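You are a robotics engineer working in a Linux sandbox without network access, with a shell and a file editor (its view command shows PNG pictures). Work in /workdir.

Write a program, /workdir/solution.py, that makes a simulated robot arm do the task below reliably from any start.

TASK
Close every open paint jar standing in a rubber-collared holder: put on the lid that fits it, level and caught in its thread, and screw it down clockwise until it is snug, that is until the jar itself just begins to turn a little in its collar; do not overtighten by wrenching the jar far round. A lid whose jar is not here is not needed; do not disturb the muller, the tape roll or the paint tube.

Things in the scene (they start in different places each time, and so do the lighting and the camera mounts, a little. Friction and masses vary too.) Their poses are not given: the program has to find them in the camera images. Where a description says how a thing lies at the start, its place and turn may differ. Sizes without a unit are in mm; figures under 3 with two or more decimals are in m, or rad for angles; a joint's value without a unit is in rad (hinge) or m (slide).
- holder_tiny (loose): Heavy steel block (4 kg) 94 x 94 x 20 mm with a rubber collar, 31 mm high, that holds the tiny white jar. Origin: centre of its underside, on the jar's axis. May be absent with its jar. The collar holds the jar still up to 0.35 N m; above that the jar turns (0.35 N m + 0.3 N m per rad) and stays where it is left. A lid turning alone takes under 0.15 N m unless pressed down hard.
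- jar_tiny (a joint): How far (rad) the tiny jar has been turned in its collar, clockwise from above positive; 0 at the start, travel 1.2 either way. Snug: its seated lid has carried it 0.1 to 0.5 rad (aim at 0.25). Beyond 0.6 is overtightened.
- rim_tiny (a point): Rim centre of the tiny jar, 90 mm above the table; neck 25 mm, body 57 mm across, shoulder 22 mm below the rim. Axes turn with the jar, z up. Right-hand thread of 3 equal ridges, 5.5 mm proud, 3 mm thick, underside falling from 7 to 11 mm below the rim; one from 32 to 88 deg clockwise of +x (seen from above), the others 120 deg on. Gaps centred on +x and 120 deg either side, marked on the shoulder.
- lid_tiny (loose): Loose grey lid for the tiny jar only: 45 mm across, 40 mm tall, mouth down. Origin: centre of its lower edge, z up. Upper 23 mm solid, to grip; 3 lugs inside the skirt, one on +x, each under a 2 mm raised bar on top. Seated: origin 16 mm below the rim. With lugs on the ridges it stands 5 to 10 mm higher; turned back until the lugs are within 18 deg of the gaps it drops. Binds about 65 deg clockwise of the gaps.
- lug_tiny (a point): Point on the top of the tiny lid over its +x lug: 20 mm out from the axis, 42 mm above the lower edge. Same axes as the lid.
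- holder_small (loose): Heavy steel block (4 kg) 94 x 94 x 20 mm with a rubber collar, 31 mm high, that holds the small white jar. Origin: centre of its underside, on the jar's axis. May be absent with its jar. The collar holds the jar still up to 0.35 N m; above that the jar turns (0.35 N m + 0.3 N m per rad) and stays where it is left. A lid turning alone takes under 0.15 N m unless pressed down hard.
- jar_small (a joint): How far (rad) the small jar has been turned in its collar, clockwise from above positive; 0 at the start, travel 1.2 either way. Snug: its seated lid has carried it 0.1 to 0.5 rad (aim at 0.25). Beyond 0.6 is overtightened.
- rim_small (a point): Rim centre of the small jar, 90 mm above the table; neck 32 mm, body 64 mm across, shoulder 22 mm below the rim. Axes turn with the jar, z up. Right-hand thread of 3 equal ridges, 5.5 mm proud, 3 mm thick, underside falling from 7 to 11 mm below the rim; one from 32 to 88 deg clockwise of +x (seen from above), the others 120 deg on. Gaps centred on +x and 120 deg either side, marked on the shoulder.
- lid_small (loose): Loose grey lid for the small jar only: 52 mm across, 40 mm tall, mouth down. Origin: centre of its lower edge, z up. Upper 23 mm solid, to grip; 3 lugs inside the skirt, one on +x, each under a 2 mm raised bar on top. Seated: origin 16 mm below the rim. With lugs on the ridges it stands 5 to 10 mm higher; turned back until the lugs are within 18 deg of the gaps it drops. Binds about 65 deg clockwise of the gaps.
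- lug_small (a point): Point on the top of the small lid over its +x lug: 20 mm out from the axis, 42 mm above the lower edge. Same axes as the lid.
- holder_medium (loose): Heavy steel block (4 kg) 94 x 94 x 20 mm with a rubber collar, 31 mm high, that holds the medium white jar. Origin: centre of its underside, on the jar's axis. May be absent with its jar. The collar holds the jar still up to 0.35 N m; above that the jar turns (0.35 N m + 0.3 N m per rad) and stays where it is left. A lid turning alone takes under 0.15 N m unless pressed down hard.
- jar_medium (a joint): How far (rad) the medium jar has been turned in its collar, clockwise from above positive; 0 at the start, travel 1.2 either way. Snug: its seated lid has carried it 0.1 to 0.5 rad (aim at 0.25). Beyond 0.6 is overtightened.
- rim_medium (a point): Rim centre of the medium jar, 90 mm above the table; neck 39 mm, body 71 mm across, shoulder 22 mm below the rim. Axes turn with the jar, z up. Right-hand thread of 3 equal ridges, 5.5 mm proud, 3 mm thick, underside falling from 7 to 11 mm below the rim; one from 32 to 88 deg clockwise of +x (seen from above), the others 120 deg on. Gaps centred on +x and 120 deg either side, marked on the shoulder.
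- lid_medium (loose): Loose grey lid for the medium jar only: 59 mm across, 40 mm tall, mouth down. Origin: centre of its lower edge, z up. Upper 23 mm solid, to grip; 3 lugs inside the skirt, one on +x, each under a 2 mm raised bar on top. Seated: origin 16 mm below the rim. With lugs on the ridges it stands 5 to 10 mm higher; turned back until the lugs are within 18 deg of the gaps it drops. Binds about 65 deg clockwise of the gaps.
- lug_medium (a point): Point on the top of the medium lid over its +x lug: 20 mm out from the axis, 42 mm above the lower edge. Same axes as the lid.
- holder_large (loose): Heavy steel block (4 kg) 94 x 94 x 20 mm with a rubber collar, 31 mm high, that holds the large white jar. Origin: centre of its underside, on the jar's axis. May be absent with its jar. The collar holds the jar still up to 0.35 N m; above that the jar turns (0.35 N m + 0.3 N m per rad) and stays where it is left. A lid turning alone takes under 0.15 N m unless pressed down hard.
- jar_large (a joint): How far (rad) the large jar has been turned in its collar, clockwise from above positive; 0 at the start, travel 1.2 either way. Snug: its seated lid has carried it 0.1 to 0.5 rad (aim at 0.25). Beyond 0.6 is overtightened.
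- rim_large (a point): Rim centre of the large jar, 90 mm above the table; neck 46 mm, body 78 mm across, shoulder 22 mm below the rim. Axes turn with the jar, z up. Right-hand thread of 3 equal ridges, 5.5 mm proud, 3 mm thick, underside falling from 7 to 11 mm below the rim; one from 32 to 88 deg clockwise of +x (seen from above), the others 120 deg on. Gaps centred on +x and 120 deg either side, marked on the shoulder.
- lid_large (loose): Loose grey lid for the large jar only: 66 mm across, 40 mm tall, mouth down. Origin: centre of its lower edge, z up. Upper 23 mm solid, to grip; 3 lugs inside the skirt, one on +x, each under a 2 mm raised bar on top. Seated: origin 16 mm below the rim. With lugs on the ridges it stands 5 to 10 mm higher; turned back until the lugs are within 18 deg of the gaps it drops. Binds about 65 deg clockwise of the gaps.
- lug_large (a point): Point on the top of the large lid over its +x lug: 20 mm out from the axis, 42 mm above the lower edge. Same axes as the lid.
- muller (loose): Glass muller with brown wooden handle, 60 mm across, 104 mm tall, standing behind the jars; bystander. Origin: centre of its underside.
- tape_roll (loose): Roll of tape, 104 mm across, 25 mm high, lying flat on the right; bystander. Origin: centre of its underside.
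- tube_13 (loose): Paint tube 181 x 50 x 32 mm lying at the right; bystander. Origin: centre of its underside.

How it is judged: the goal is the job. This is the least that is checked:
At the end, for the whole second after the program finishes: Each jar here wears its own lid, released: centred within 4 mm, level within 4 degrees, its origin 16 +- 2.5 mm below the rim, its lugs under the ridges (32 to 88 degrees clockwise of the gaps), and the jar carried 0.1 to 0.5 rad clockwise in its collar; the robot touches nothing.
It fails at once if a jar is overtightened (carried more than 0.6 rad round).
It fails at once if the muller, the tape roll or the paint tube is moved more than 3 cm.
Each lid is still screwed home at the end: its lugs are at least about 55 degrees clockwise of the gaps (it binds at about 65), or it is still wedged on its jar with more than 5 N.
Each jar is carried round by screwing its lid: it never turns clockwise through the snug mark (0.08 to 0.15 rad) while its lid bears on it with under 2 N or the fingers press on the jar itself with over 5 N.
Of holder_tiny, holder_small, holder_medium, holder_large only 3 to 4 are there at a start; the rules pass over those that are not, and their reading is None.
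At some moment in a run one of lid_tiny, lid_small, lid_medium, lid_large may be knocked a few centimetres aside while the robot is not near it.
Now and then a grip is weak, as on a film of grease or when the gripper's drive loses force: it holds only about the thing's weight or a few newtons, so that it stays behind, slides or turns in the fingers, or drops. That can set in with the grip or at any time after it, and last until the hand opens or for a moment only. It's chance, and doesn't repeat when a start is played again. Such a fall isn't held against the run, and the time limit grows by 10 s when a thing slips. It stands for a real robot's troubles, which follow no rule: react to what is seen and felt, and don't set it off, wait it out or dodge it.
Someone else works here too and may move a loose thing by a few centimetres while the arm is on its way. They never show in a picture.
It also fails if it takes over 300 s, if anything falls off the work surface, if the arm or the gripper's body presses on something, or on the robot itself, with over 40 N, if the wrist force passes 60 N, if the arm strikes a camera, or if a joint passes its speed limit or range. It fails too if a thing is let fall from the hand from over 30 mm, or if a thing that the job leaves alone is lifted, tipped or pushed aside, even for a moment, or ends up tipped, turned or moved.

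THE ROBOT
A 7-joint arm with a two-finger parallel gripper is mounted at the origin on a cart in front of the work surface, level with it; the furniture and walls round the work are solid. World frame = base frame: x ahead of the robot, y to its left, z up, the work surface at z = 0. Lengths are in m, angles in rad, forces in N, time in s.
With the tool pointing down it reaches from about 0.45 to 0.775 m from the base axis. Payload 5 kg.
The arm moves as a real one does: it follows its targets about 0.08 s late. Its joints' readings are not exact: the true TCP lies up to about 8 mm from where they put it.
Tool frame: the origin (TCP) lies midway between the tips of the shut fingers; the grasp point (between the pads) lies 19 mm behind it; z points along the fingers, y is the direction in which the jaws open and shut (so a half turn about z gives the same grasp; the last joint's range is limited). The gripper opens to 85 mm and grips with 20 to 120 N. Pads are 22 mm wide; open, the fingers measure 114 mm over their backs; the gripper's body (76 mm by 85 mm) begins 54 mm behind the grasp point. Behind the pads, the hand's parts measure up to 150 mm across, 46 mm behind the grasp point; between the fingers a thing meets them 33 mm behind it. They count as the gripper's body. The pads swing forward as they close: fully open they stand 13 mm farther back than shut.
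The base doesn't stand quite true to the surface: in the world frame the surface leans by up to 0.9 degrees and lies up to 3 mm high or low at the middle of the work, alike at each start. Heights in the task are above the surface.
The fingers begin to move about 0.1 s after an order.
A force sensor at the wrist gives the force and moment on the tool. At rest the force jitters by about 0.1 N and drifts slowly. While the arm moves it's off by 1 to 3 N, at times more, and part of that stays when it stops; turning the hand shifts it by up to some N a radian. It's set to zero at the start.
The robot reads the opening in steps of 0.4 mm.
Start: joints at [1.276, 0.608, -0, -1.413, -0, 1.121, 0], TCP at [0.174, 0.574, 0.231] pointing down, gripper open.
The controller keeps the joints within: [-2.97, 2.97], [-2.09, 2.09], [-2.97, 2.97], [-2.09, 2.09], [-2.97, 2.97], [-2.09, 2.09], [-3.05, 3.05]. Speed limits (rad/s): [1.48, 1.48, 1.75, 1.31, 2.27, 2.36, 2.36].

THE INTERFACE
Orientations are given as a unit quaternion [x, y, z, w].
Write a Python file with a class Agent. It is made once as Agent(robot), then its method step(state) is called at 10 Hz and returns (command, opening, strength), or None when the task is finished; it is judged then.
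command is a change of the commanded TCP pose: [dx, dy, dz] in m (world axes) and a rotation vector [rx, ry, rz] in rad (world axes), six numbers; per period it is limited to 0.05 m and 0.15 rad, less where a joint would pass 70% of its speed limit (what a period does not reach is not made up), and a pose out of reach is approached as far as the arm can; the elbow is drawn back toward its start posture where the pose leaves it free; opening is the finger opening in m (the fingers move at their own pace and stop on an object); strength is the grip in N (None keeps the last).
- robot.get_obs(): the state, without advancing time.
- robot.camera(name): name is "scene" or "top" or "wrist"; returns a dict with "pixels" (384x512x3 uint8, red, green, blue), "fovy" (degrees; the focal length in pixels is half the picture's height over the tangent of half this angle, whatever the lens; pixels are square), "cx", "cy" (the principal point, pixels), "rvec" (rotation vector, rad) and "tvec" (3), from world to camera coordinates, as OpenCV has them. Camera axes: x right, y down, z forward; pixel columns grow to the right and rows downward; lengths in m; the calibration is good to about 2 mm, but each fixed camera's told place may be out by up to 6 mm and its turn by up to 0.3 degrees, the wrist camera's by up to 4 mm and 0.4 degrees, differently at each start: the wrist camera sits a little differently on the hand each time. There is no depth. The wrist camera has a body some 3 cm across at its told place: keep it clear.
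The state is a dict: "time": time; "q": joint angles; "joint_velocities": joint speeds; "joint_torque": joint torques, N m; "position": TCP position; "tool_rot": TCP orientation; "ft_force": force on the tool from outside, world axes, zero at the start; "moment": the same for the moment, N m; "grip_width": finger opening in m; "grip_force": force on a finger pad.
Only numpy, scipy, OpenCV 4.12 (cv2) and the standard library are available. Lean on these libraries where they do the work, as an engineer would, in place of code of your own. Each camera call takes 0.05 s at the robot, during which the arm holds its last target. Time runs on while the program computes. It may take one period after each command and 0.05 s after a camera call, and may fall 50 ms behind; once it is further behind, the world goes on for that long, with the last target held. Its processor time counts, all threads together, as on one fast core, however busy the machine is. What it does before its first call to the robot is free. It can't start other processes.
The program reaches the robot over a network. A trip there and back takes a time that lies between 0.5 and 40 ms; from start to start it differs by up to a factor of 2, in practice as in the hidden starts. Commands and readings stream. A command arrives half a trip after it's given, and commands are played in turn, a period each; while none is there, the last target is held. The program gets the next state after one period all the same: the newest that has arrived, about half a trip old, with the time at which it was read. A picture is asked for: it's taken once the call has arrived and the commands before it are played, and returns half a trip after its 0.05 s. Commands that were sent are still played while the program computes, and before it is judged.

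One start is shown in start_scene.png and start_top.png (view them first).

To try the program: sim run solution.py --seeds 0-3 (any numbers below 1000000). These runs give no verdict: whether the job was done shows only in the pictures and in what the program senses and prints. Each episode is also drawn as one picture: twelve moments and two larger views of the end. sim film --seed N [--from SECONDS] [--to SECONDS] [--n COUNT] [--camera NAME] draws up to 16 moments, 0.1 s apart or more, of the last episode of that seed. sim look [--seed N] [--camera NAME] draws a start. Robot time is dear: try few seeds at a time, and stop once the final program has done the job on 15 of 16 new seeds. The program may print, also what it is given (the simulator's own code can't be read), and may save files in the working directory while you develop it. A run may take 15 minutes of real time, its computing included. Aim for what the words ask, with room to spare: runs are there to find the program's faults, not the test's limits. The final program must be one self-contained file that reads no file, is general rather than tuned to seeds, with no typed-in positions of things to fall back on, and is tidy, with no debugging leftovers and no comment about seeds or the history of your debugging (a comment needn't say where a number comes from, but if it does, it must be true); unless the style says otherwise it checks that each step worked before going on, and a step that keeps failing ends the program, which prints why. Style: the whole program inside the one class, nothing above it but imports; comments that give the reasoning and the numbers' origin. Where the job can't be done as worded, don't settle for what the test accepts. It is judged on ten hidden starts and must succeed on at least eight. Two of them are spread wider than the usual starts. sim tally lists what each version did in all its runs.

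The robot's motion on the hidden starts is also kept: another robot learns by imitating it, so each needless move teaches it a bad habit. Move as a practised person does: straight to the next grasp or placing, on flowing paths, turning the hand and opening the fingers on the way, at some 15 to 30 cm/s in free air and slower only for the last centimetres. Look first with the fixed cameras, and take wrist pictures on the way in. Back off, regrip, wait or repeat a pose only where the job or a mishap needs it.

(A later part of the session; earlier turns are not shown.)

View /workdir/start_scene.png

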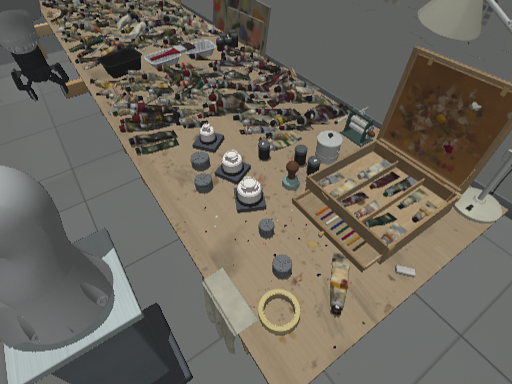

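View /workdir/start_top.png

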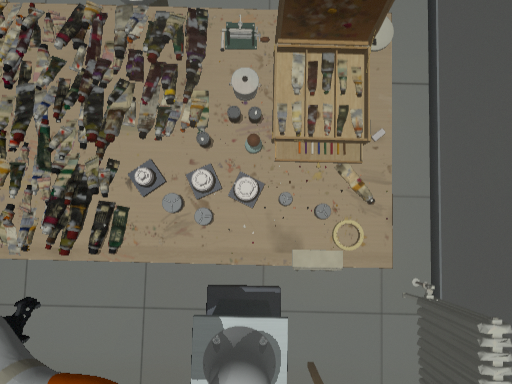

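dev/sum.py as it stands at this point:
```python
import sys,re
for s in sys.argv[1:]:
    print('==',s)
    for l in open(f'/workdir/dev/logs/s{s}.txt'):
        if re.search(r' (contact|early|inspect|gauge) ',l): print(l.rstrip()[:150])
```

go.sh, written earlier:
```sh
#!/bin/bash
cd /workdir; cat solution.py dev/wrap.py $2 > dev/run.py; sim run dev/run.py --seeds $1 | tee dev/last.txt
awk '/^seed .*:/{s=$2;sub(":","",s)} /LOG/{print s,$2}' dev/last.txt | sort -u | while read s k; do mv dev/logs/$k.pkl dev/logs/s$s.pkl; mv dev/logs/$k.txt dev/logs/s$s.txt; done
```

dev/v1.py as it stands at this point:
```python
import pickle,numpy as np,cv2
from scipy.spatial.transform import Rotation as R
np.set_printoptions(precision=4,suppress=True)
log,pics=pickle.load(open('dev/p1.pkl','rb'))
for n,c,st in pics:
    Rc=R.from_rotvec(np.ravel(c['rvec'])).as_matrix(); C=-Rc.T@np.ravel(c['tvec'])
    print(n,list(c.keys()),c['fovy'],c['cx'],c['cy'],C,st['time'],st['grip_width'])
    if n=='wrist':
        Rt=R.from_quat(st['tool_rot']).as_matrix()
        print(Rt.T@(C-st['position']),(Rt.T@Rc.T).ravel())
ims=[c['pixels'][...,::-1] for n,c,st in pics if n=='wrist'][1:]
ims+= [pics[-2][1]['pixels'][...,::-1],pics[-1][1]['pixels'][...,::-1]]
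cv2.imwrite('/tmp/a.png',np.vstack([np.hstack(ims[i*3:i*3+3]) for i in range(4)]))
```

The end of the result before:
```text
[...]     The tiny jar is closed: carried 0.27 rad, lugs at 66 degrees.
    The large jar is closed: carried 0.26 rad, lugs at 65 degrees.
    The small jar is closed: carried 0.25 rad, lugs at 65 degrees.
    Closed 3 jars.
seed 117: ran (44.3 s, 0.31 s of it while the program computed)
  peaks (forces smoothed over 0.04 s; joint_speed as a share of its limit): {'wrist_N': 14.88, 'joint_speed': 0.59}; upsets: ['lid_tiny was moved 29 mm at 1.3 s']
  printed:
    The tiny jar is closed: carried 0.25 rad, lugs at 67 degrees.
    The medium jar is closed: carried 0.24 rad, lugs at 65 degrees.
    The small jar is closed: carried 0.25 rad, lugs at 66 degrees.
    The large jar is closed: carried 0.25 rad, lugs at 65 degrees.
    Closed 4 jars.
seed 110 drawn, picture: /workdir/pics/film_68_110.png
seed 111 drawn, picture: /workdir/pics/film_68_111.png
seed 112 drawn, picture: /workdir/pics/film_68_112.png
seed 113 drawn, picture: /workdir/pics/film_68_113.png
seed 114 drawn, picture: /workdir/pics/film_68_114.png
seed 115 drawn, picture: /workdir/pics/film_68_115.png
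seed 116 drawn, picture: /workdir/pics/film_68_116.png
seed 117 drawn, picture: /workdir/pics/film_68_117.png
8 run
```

```bash
cd /workdir/dev; ./go.sh 113,116 | grep -v LOG; for s in 113 116; do python3 sum.py $s; done
```

View /workdir/pics/film_68_113.png

```text
seed 113: ran (43.21 s, 0.28 s of it while the program computed)
  peaks (forces smoothed over 0.04 s; joint_speed as a share of its limit): {'wrist_N': 15.1, 'joint_speed': 0.58}
  printed:
    The large jar is closed: carried 0.21 rad, lugs at 61 degrees.
    The tiny jar is closed: carried 0.23 rad, lugs at 65 degrees.
    The medium jar is closed: carried 0.24 rad, lugs at 65 degrees.
    The small jar is closed: carried 0.25 rad, lugs at 66 degrees.
    Closed 4 jars.
seed 116: ran (32.06 s, 0.26 s of it while the program computed)
  peaks (forces smoothed over 0.04 s; joint_speed as a share of its limit): {'wrist_N': 16.03, 'joint_speed': 0.62}
  printed:
    The tiny jar is closed: carried 0.25 rad, lugs at 66 degrees.
    The large jar is closed: carried 0.25 rad, lugs at 65 degrees.
    The small jar is closed: carried 0.25 rad, lugs at 65 degrees.
    Closed 3 jars.
seed 113 drawn, picture: /workdir/pics/film_70_113.png
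seed 116 drawn, picture: /workdir/pics/film_70_116.png
2 run
== 113
7.9 p6 contact 0.0151 [-2.4363 -0.4296 11.8271] [-0.0846  0.035  -0.0151]
10.1 p6 gauge 0.2138 True
10.3 p7 inspect [ 0.0003 -0.0007  0.0744] 0.7988 61.4613 0.2138 0.1520 True 0.2138
18.3 p11 contact 0.0162 [-1.3003  0.7921  7.5689] [ 0.0024  0.059  -0.0055]
20.7 p11 gauge 0.1609 True
20.9 p12 inspect [ 0.0001 -0.0004  0.0736] 0.7496 65.0000 0.1609 0.2312 True 0.2312
27.9 p16 contact 0.0160 [-2.3769  0.3816  9.4484] [-0.0811  0.077  -0.0123]
30.3 p16 gauge 0.2439 True
30.5 p17 inspect [-0.0001 -0.0001  0.0732] 0.8161 64.6015 0.2439 0.2369 True 0.2439
38.8 p21 contact 0.0166 [-1.1552 -1.0173  6.4055] [ 0.054   0.0739 -0.0053]
41.3 p21 gauge 0.1887 True
41.5 p22 inspect [ 0.0016 -0.0001  0.0748] 0.7850 66.4489 0.1887 0.2753 True 0.2500
== 116
8.2 p6 contact 0.0155 [-2.702  -0.4576 11.1999] [-0.0089  0.0682 -0.0083]
10.7 p6 gauge 0.2519 True
10.9 p7 inspect [0.0004 0.0003 0.0743] 0.8988 65.7259 0.2519 0.2646 True 0.2519
18.1 p11 contact 0.0154 [-2.7482  1.2054 12.2106] [ 0.0309  0.0836 -0.0169]
20.5 p11 gauge 0.2250 True
20.7 p12 inspect [0.0003 0.0005 0.0735] 0.8192 65.3494 0.2250 0.2561 True 0.2500
27.7 p16 contact 0.0161 [-2.1593  0.3002  8.8563] [-0.0251  0.0468 -0.0076]
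30.2 p16 gauge 0.2285 True
30.4 p17 inspect [0.0005 0.0006 0.073 ] 0.8905 65.0000 0.2285 0.2474 True 0.2474
```

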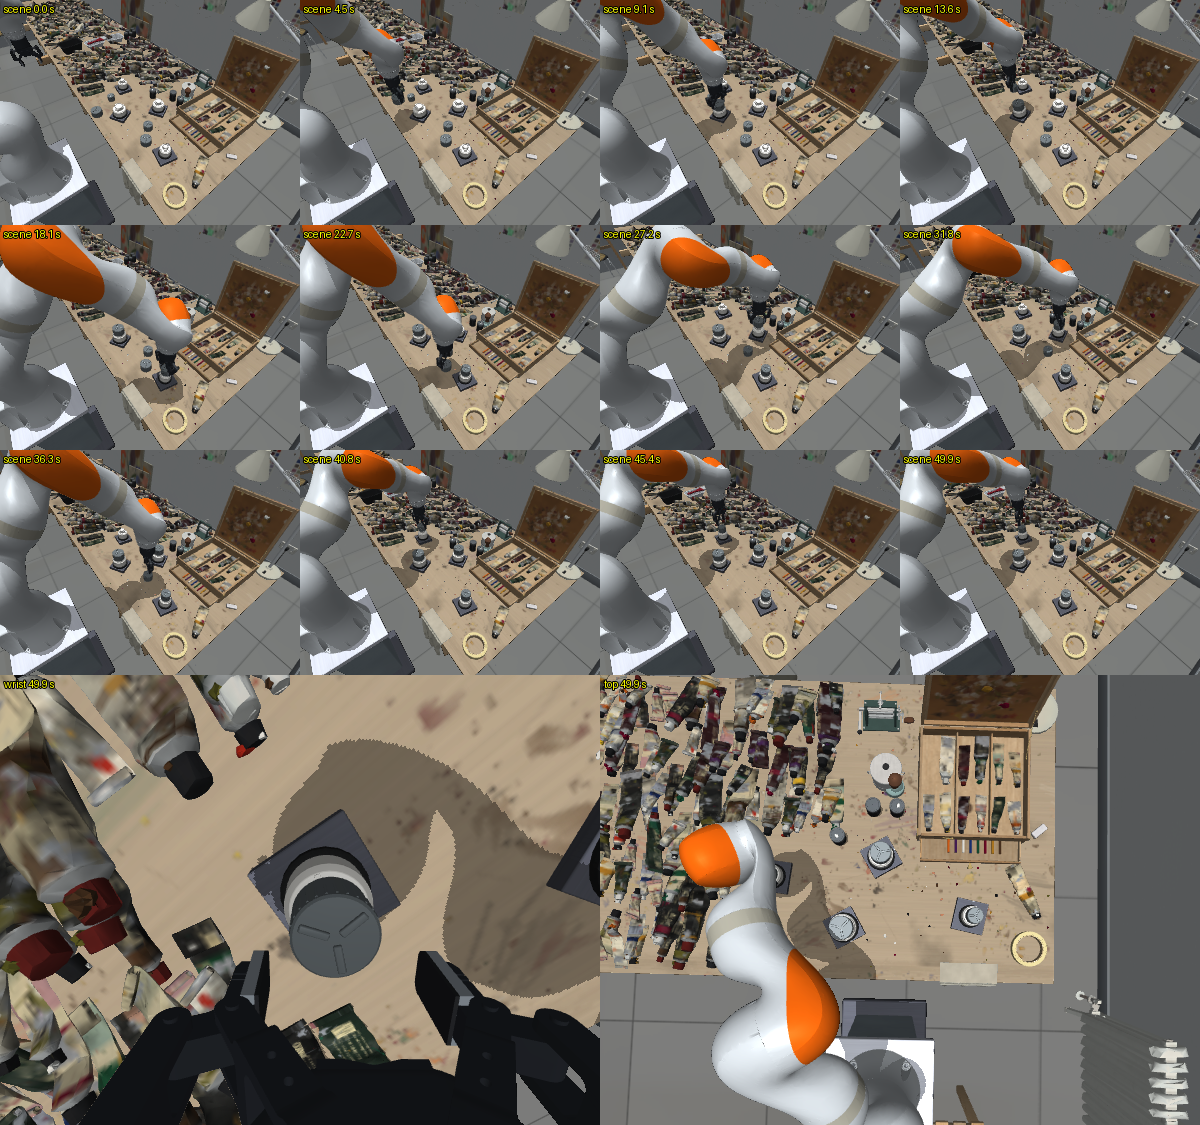

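```bash
cd /workdir; grep -rhoi "upsets.*" /tmp/bash_jobs.*/*/stdout 2>/dev/null | grep -vi "^upsets: \['lid_[a-z]* \(knocked\|was moved\)[^,]*\]$" | sort | uniq | head -20; sim run solution.py --seeds 118-125
```

```text
seed 118: ran (46.77 s, 0.36 s of it while the program computed)
  peaks (forces smoothed over 0.04 s; joint_speed as a share of its limit): {'wrist_N': 16.06, 'joint_speed': 0.62}; upsets: ['lid_tiny was moved 15 mm at 5.4 s', 'lid_small knocked at 25.1 s']
  printed:
    The small jar is closed: carried 0.24 rad, lugs at 65 degrees.
    The medium lid is not snug on its jar; taking it again.
    The medium jar is closed: carried 0.29 rad, lugs at 65 degrees.
    The large jar is closed: carried 0.24 rad, lugs at 65 degrees.
    The tiny jar is closed: carried 0.25 rad, lugs at 66 degrees.
    Closed 4 jars.
seed 119: ran (38.18 s, 0.42 s of it while the program computed)
  peaks (forces smoothed over 0.04 s; joint_speed as a share of its limit): {'wrist_N': 20.49, 'joint_speed': 0.57}; upsets: ['lid_tiny was moved 27 mm at 15.0 s']
  printed:
    The small jar is closed: carried 0.24 rad, lugs at 65 degrees.
    The large lid is not snug on its jar; taking it again.
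    The large lid is not snug on its jar; taking it again.
    The large jar is closed: carried 0.25 rad, lugs at 66 degrees.
    The medium jar is closed: carried 0.26 rad, lugs at 65 degrees.
    Closed 3 jars.
seed 120: ran (32.97 s, 0.33 s of it while the program computed)
  peaks (forces smoothed over 0.04 s; joint_speed as a share of its limit): {'wrist_N': 15.81, 'joint_speed': 0.55}
  printed:
    The large jar is closed: carried 0.27 rad, lugs at 65 degrees.
    The medium jar is closed: carried 0.25 rad, lugs at 66 degrees.
    The small jar is closed: carried 0.26 rad, lugs at 66 degrees.
    Closed 3 jars.
seed 121: ran (34.06 s, 0.42 s of it while the program computed)
  peaks (forces smoothed over 0.04 s; joint_speed as a share of its limit): {'wrist_N': 14.83, 'joint_speed': 0.55}; upsets: ['lid_tiny was moved 15 mm at 2.0 s']
  printed:
    The tiny jar is closed: carried 0.25 rad, lugs at 65 degrees.
    The small jar is closed: carried 0.25 rad, lugs at 65 degrees.
    The large jar is closed: carried 0.25 rad, lugs at 65 degrees.
    Closed 3 jars.
seed 122: ran (35.43 s, 0.26 s of it while the program computed)
  peaks (forces smoothed over 0.04 s; joint_speed as a share of its limit): {'wrist_N': 22.51, 'joint_speed': 0.57}; upsets: ['lid_tiny was moved 25 mm at 4.5 s']
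  printed:
    The small jar is closed: carried 0.25 rad, lugs at 66 degrees.
    The medium jar is closed: carried 0.27 rad, lugs at 65 degrees.
    The large jar is closed: carried 0.25 rad, lugs at 66 degrees.
    Closed 3 jars.
seed 123: ran (33.93 s, 0.38 s of it while the program computed)
  peaks (forces smoothed over 0.04 s; joint_speed as a share of its limit): {'wrist_N': 17.41, 'joint_speed': 0.59}; upsets: ['lid_tiny was moved 18 mm at 22.5 s']
  printed:
    The large jar is closed: carried 0.22 rad, lugs at 65 degrees.
    The small jar is closed: carried 0.25 rad, lugs at 65 degrees.
    The tiny jar is closed: carried 0.25 rad, lugs at 66 degrees.
    Closed 3 jars.
seed 124: ran (52.53 s, 0.4 s of it while the program computed)
  peaks (forces smoothed over 0.04 s; joint_speed as a share of its limit): {'wrist_N': 17.41, 'joint_speed': 0.58}; upsets: ['lid_large knocked at 27.4 s']
  printed:
    The large jar is closed: carried 0.25 rad, lugs at 66 degrees.
    The small lid is not snug on its jar; taking it again.
    The small jar is closed: carried 0.25 rad, lugs at 69 degrees.
    The medium lid is not snug on its jar; taking it again.
    The medium jar is closed: carried 0.25 rad, lugs at 67 degrees.
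    The tiny jar is closed: carried 0.25 rad, lugs at 70 degrees.
    Closed 4 jars.
seed 125: ran (42.32 s, 0.41 s of it while the program computed)
  peaks (forces smoothed over 0.04 s; joint_speed as a share of its limit): {'wrist_N': 14.64, 'joint_speed': 0.6}; upsets: ['lid_tiny was moved 32 mm at 12.3 s']
  printed:
    The small jar is closed: carried 0.24 rad, lugs at 65 degrees.
    The medium jar is closed: carried 0.25 rad, lugs at 64 degrees.
    The tiny jar is closed: carried 0.25 rad, lugs at 66 degrees.
    The large jar is closed: carried 0.25 rad, lugs at 65 degrees.
    Closed 4 jars.
seed 118 drawn, picture: /workdir/pics/film_78_118.png
seed 119 drawn, picture: /workdir/pics/film_78_119.png
seed 120 drawn, picture: /workdir/pics/film_78_120.png
seed 121 drawn, picture: /workdir/pics/film_78_121.png
seed 122 drawn, picture: /workdir/pics/film_78_122.png
seed 123 drawn, picture: /workdir/pics/film_78_123.png
seed 124 drawn, picture: /workdir/pics/film_78_124.png
seed 125 drawn, picture: /workdir/pics/film_78_125.png
8 run
```

```bash
cd /workdir; python3 - <<'E'
import cv2,numpy as np
ims=[]
for s in range(110,126):
    f=cv2.imread(f'pics/film_{68 if s<118 else 78}_{s}.png')
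    c=cv2.resize(f[780:1000,700:1070],None,fx=1.33,fy=1.33,interpolation=cv2.INTER_CUBIC)
    ims.append(cv2.putText(c,str(s),(5,22),0,.7,(0,0,255),2))
cv2.imwrite('/tmp/a.png',np.vstack([np.hstack(ims[i:i+4]) for i in range(0,16,4)]))
E
sim film --seed 119 --from 13 --to 27 --n 16 --camera wrist; sim tally | tail -4
```

View /tmp/a.png

```text
picture: /workdir/pics/part_3_119.png
version 16, dev/run.py: 1 runs, on seeds 100; peak wrist force 15 N, highest fall 0 mm, largest shift of a thing to be left alone 0 mm
version 17, dev/run.py: 4 runs, on seeds 100-102,105; peak wrist force 17 N, highest fall 0 mm, largest shift of a thing to be left alone 0 mm
version 18, solution.py as it stands: 16 runs, on seeds 110-125; peak wrist force 22 N, highest fall 55 mm, largest shift of a thing to be left alone 0 mm
version 19, dev/run.py: 2 runs, on seeds 113,116; peak wrist force 16 N, highest fall 0 mm, largest shift of a thing to be left alone 0 mm
```

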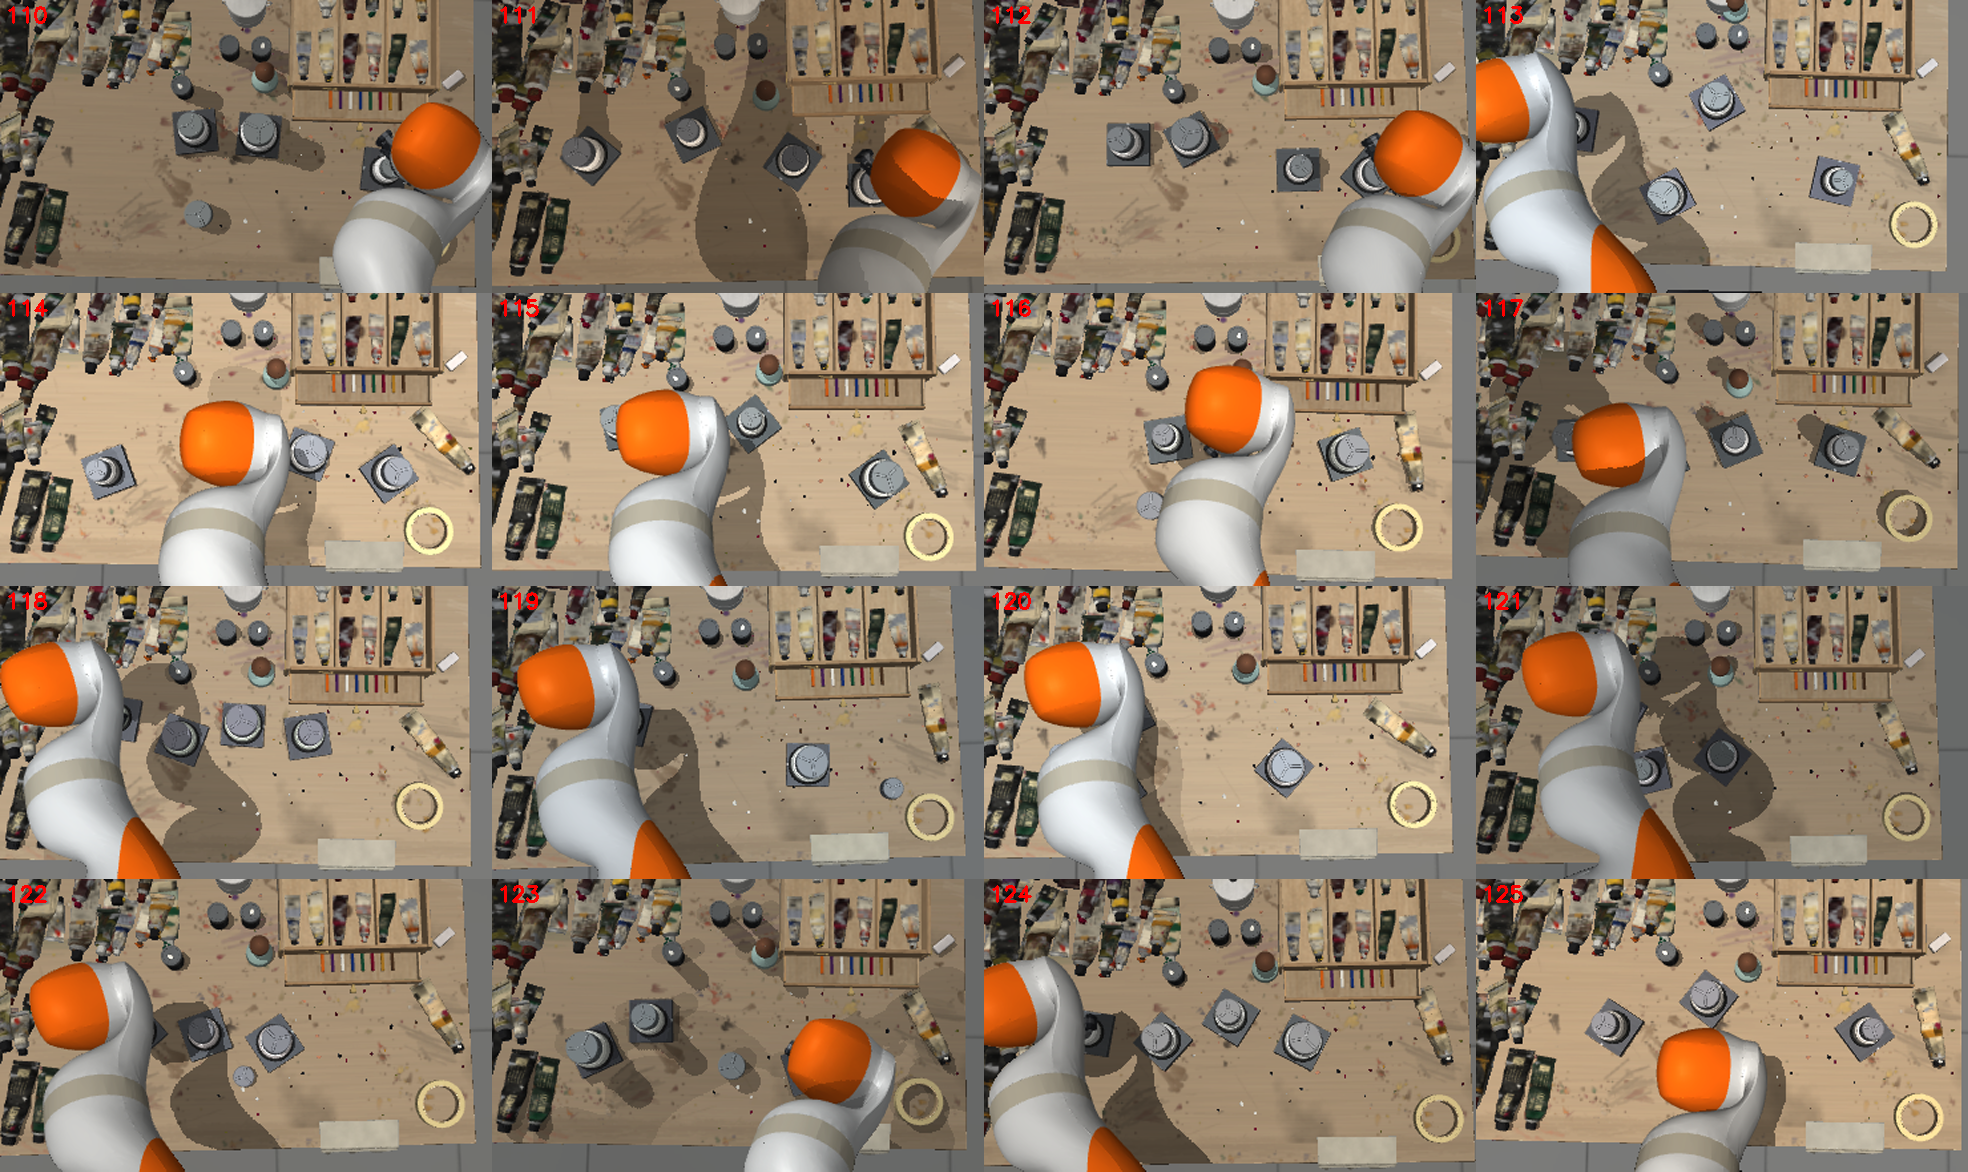

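```bash
cd /workdir; sim tally --help 2>&1 | head -20; sim film --seed 124 --from 12 --to 42 --n 16 --camera wrist; sim film --seed 118 --from 12 --to 27 --n 16 --camera wrist
```

View /workdir/pics/part_3_119.png

```text
usage: sim tally [-h] [program]

positional arguments:
  program

options:
  -h, --help  show this help message and exit
picture: /workdir/pics/part_4_124.png
picture: /workdir/pics/part_5_118.png
```

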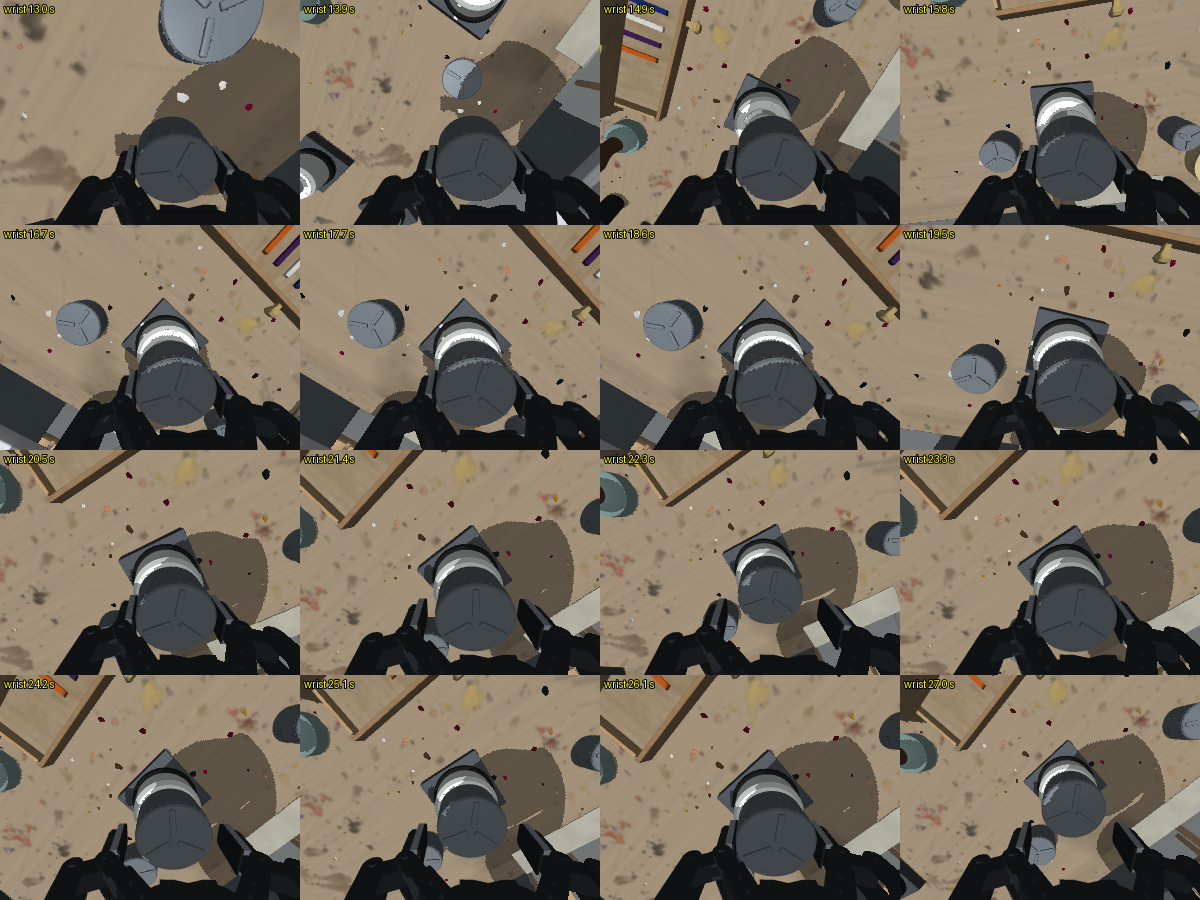

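View /workdir/pics/part_4_124.png

View /workdir/pics/part_5_118.png

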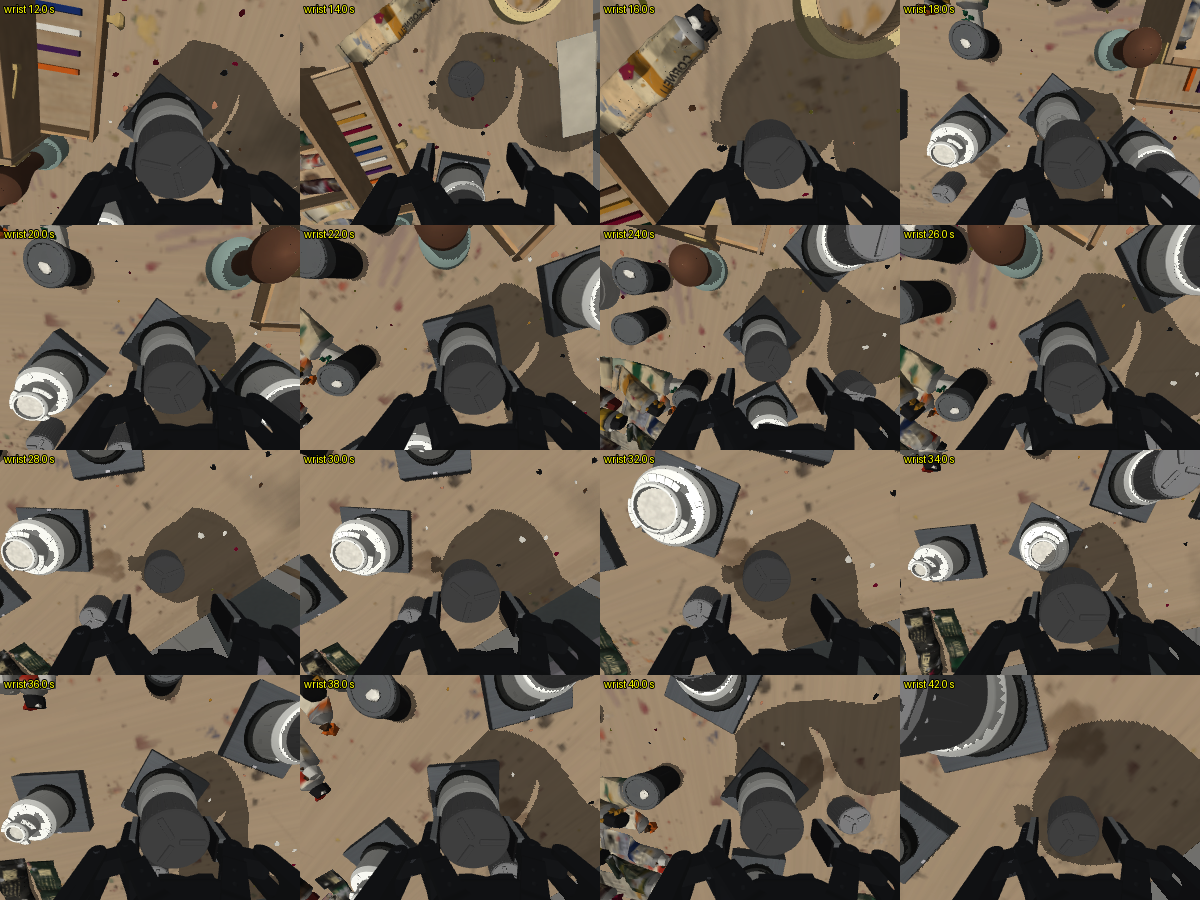

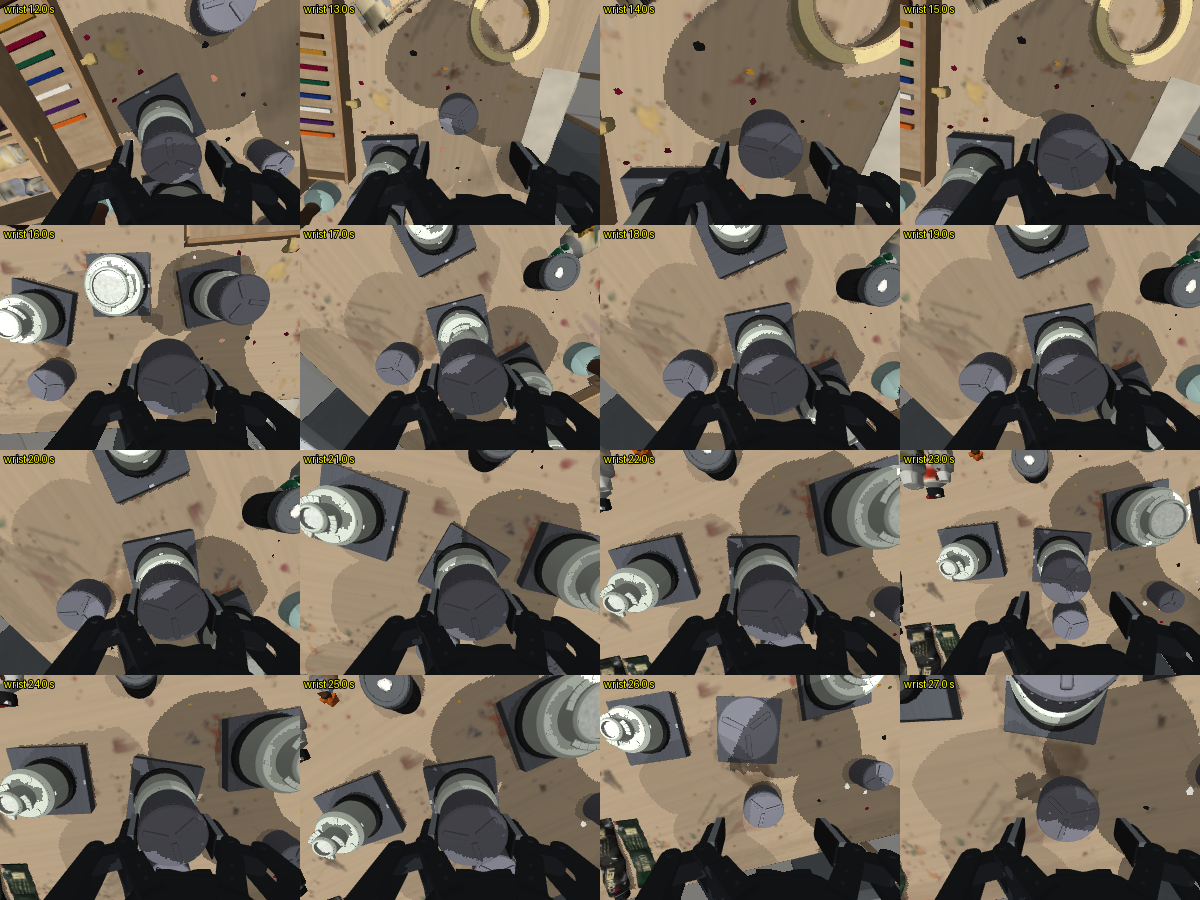

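```bash
cd /workdir; sim film --seed 124 --from 29.2 --to 30.7 --n 16 --camera wrist
```

View /workdir/pics/part_6_124.png

```text
picture: /workdir/pics/part_6_124.png
```

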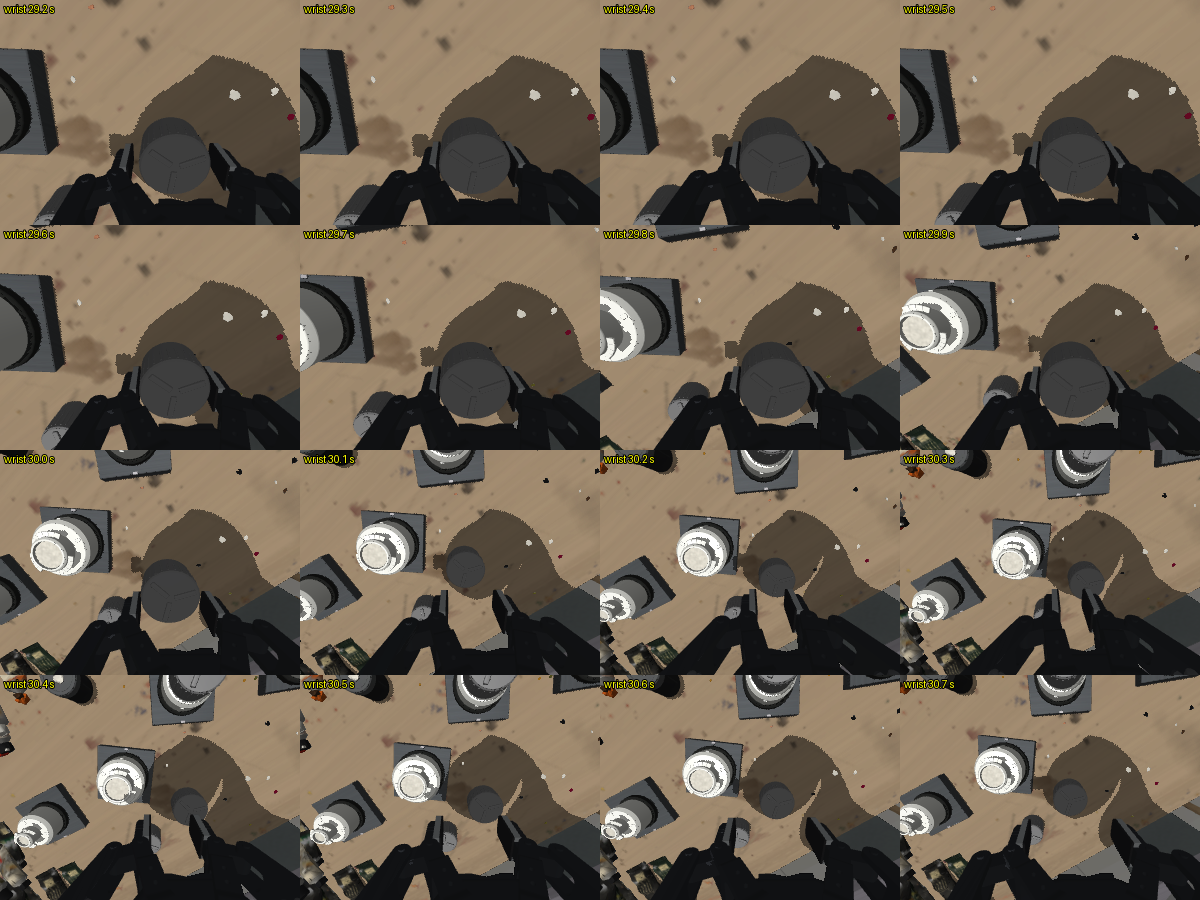

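```bash
cd /workdir; sim run solution.py --seeds 119,124; python3 -c "
import ast;t=ast.parse(open('solution.py').read());print([type(n).__name__ for n in t.body])"; grep -n "open(\|pickle\|note\|seed" solution.py; wc -l solution.py; python3 -m pyflakes solution.py 2>&1 | head; sed -n '/def check_lid/,/def find_lid/p' solution.py
```

```text
seed 119: ran (35.25 s, 0.28 s of it while the program computed)
  peaks (forces smoothed over 0.04 s; joint_speed as a share of its limit): {'wrist_N': 17.55, 'joint_speed': 0.47}; upsets: ['lid_tiny was moved 27 mm at 14.4 s']
  printed:
    The small jar is closed: carried 0.25 rad, lugs at 64 degrees.
    The large jar is closed: carried 0.26 rad, lugs at 66 degrees.
    The medium lid is not snug on its jar; taking it again.
    The medium jar is closed: carried 0.25 rad, lugs at 68 degrees.
    Closed 3 jars.
seed 124: ran (45.34 s, 0.24 s of it while the program computed)
  peaks (forces smoothed over 0.04 s; joint_speed as a share of its limit): {'wrist_N': 16.12, 'joint_speed': 0.59}; upsets: ['lid_large knocked at 27.3 s']
  printed:
    The large jar is closed: carried 0.25 rad, lugs at 66 degrees.
    The small jar is closed: carried 0.25 rad, lugs at 67 degrees.
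    The medium jar is closed: carried 0.25 rad, lugs at 69 degrees.
    The tiny jar is closed: carried 0.25 rad, lugs at 68 degrees.
    Closed 4 jars.
seed 119 drawn, picture: /workdir/pics/film_80_119.png
seed 124 drawn, picture: /workdir/pics/film_80_124.png
2 run
['Import', 'ImportFrom', 'Import', 'Import', 'ImportFrom', 'ImportFrom', 'ClassDef']
1043 solution.py
    def check_lid(self, jar, counted):
        """Rise from the lid that has been let go or lost, and see where it is."""
        place = self.state["position"]
        self.opening = self.jaw_width(jar.size)
        yield from self.glide(self.at(self.aim, max(self.aim[2], self.CLEAR_H)), self.FAST)
        if np.hypot(*(place - jar.pos)[:2]) < 0.01:
            lid = self.lid_on_jar(self.look(), jar)
            if not lid and counted and jar.felt > 0.1:
                # The picture is unclear, but only a lid home in its thread can have carried the jar.
                lid = self.thing("raised lid", jar.size, jar.pos + self.UP * (self.RIM_H - self.SEAT))
                lid.angle = self.gap_angle(jar) + jar.carried - self.BIND - self.SNUG
            if lid and self.is_seated(lid, jar):
                return lid
        return (yield from self.find_lid(jar.size, place))

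    def find_lid(self, size, place):
```

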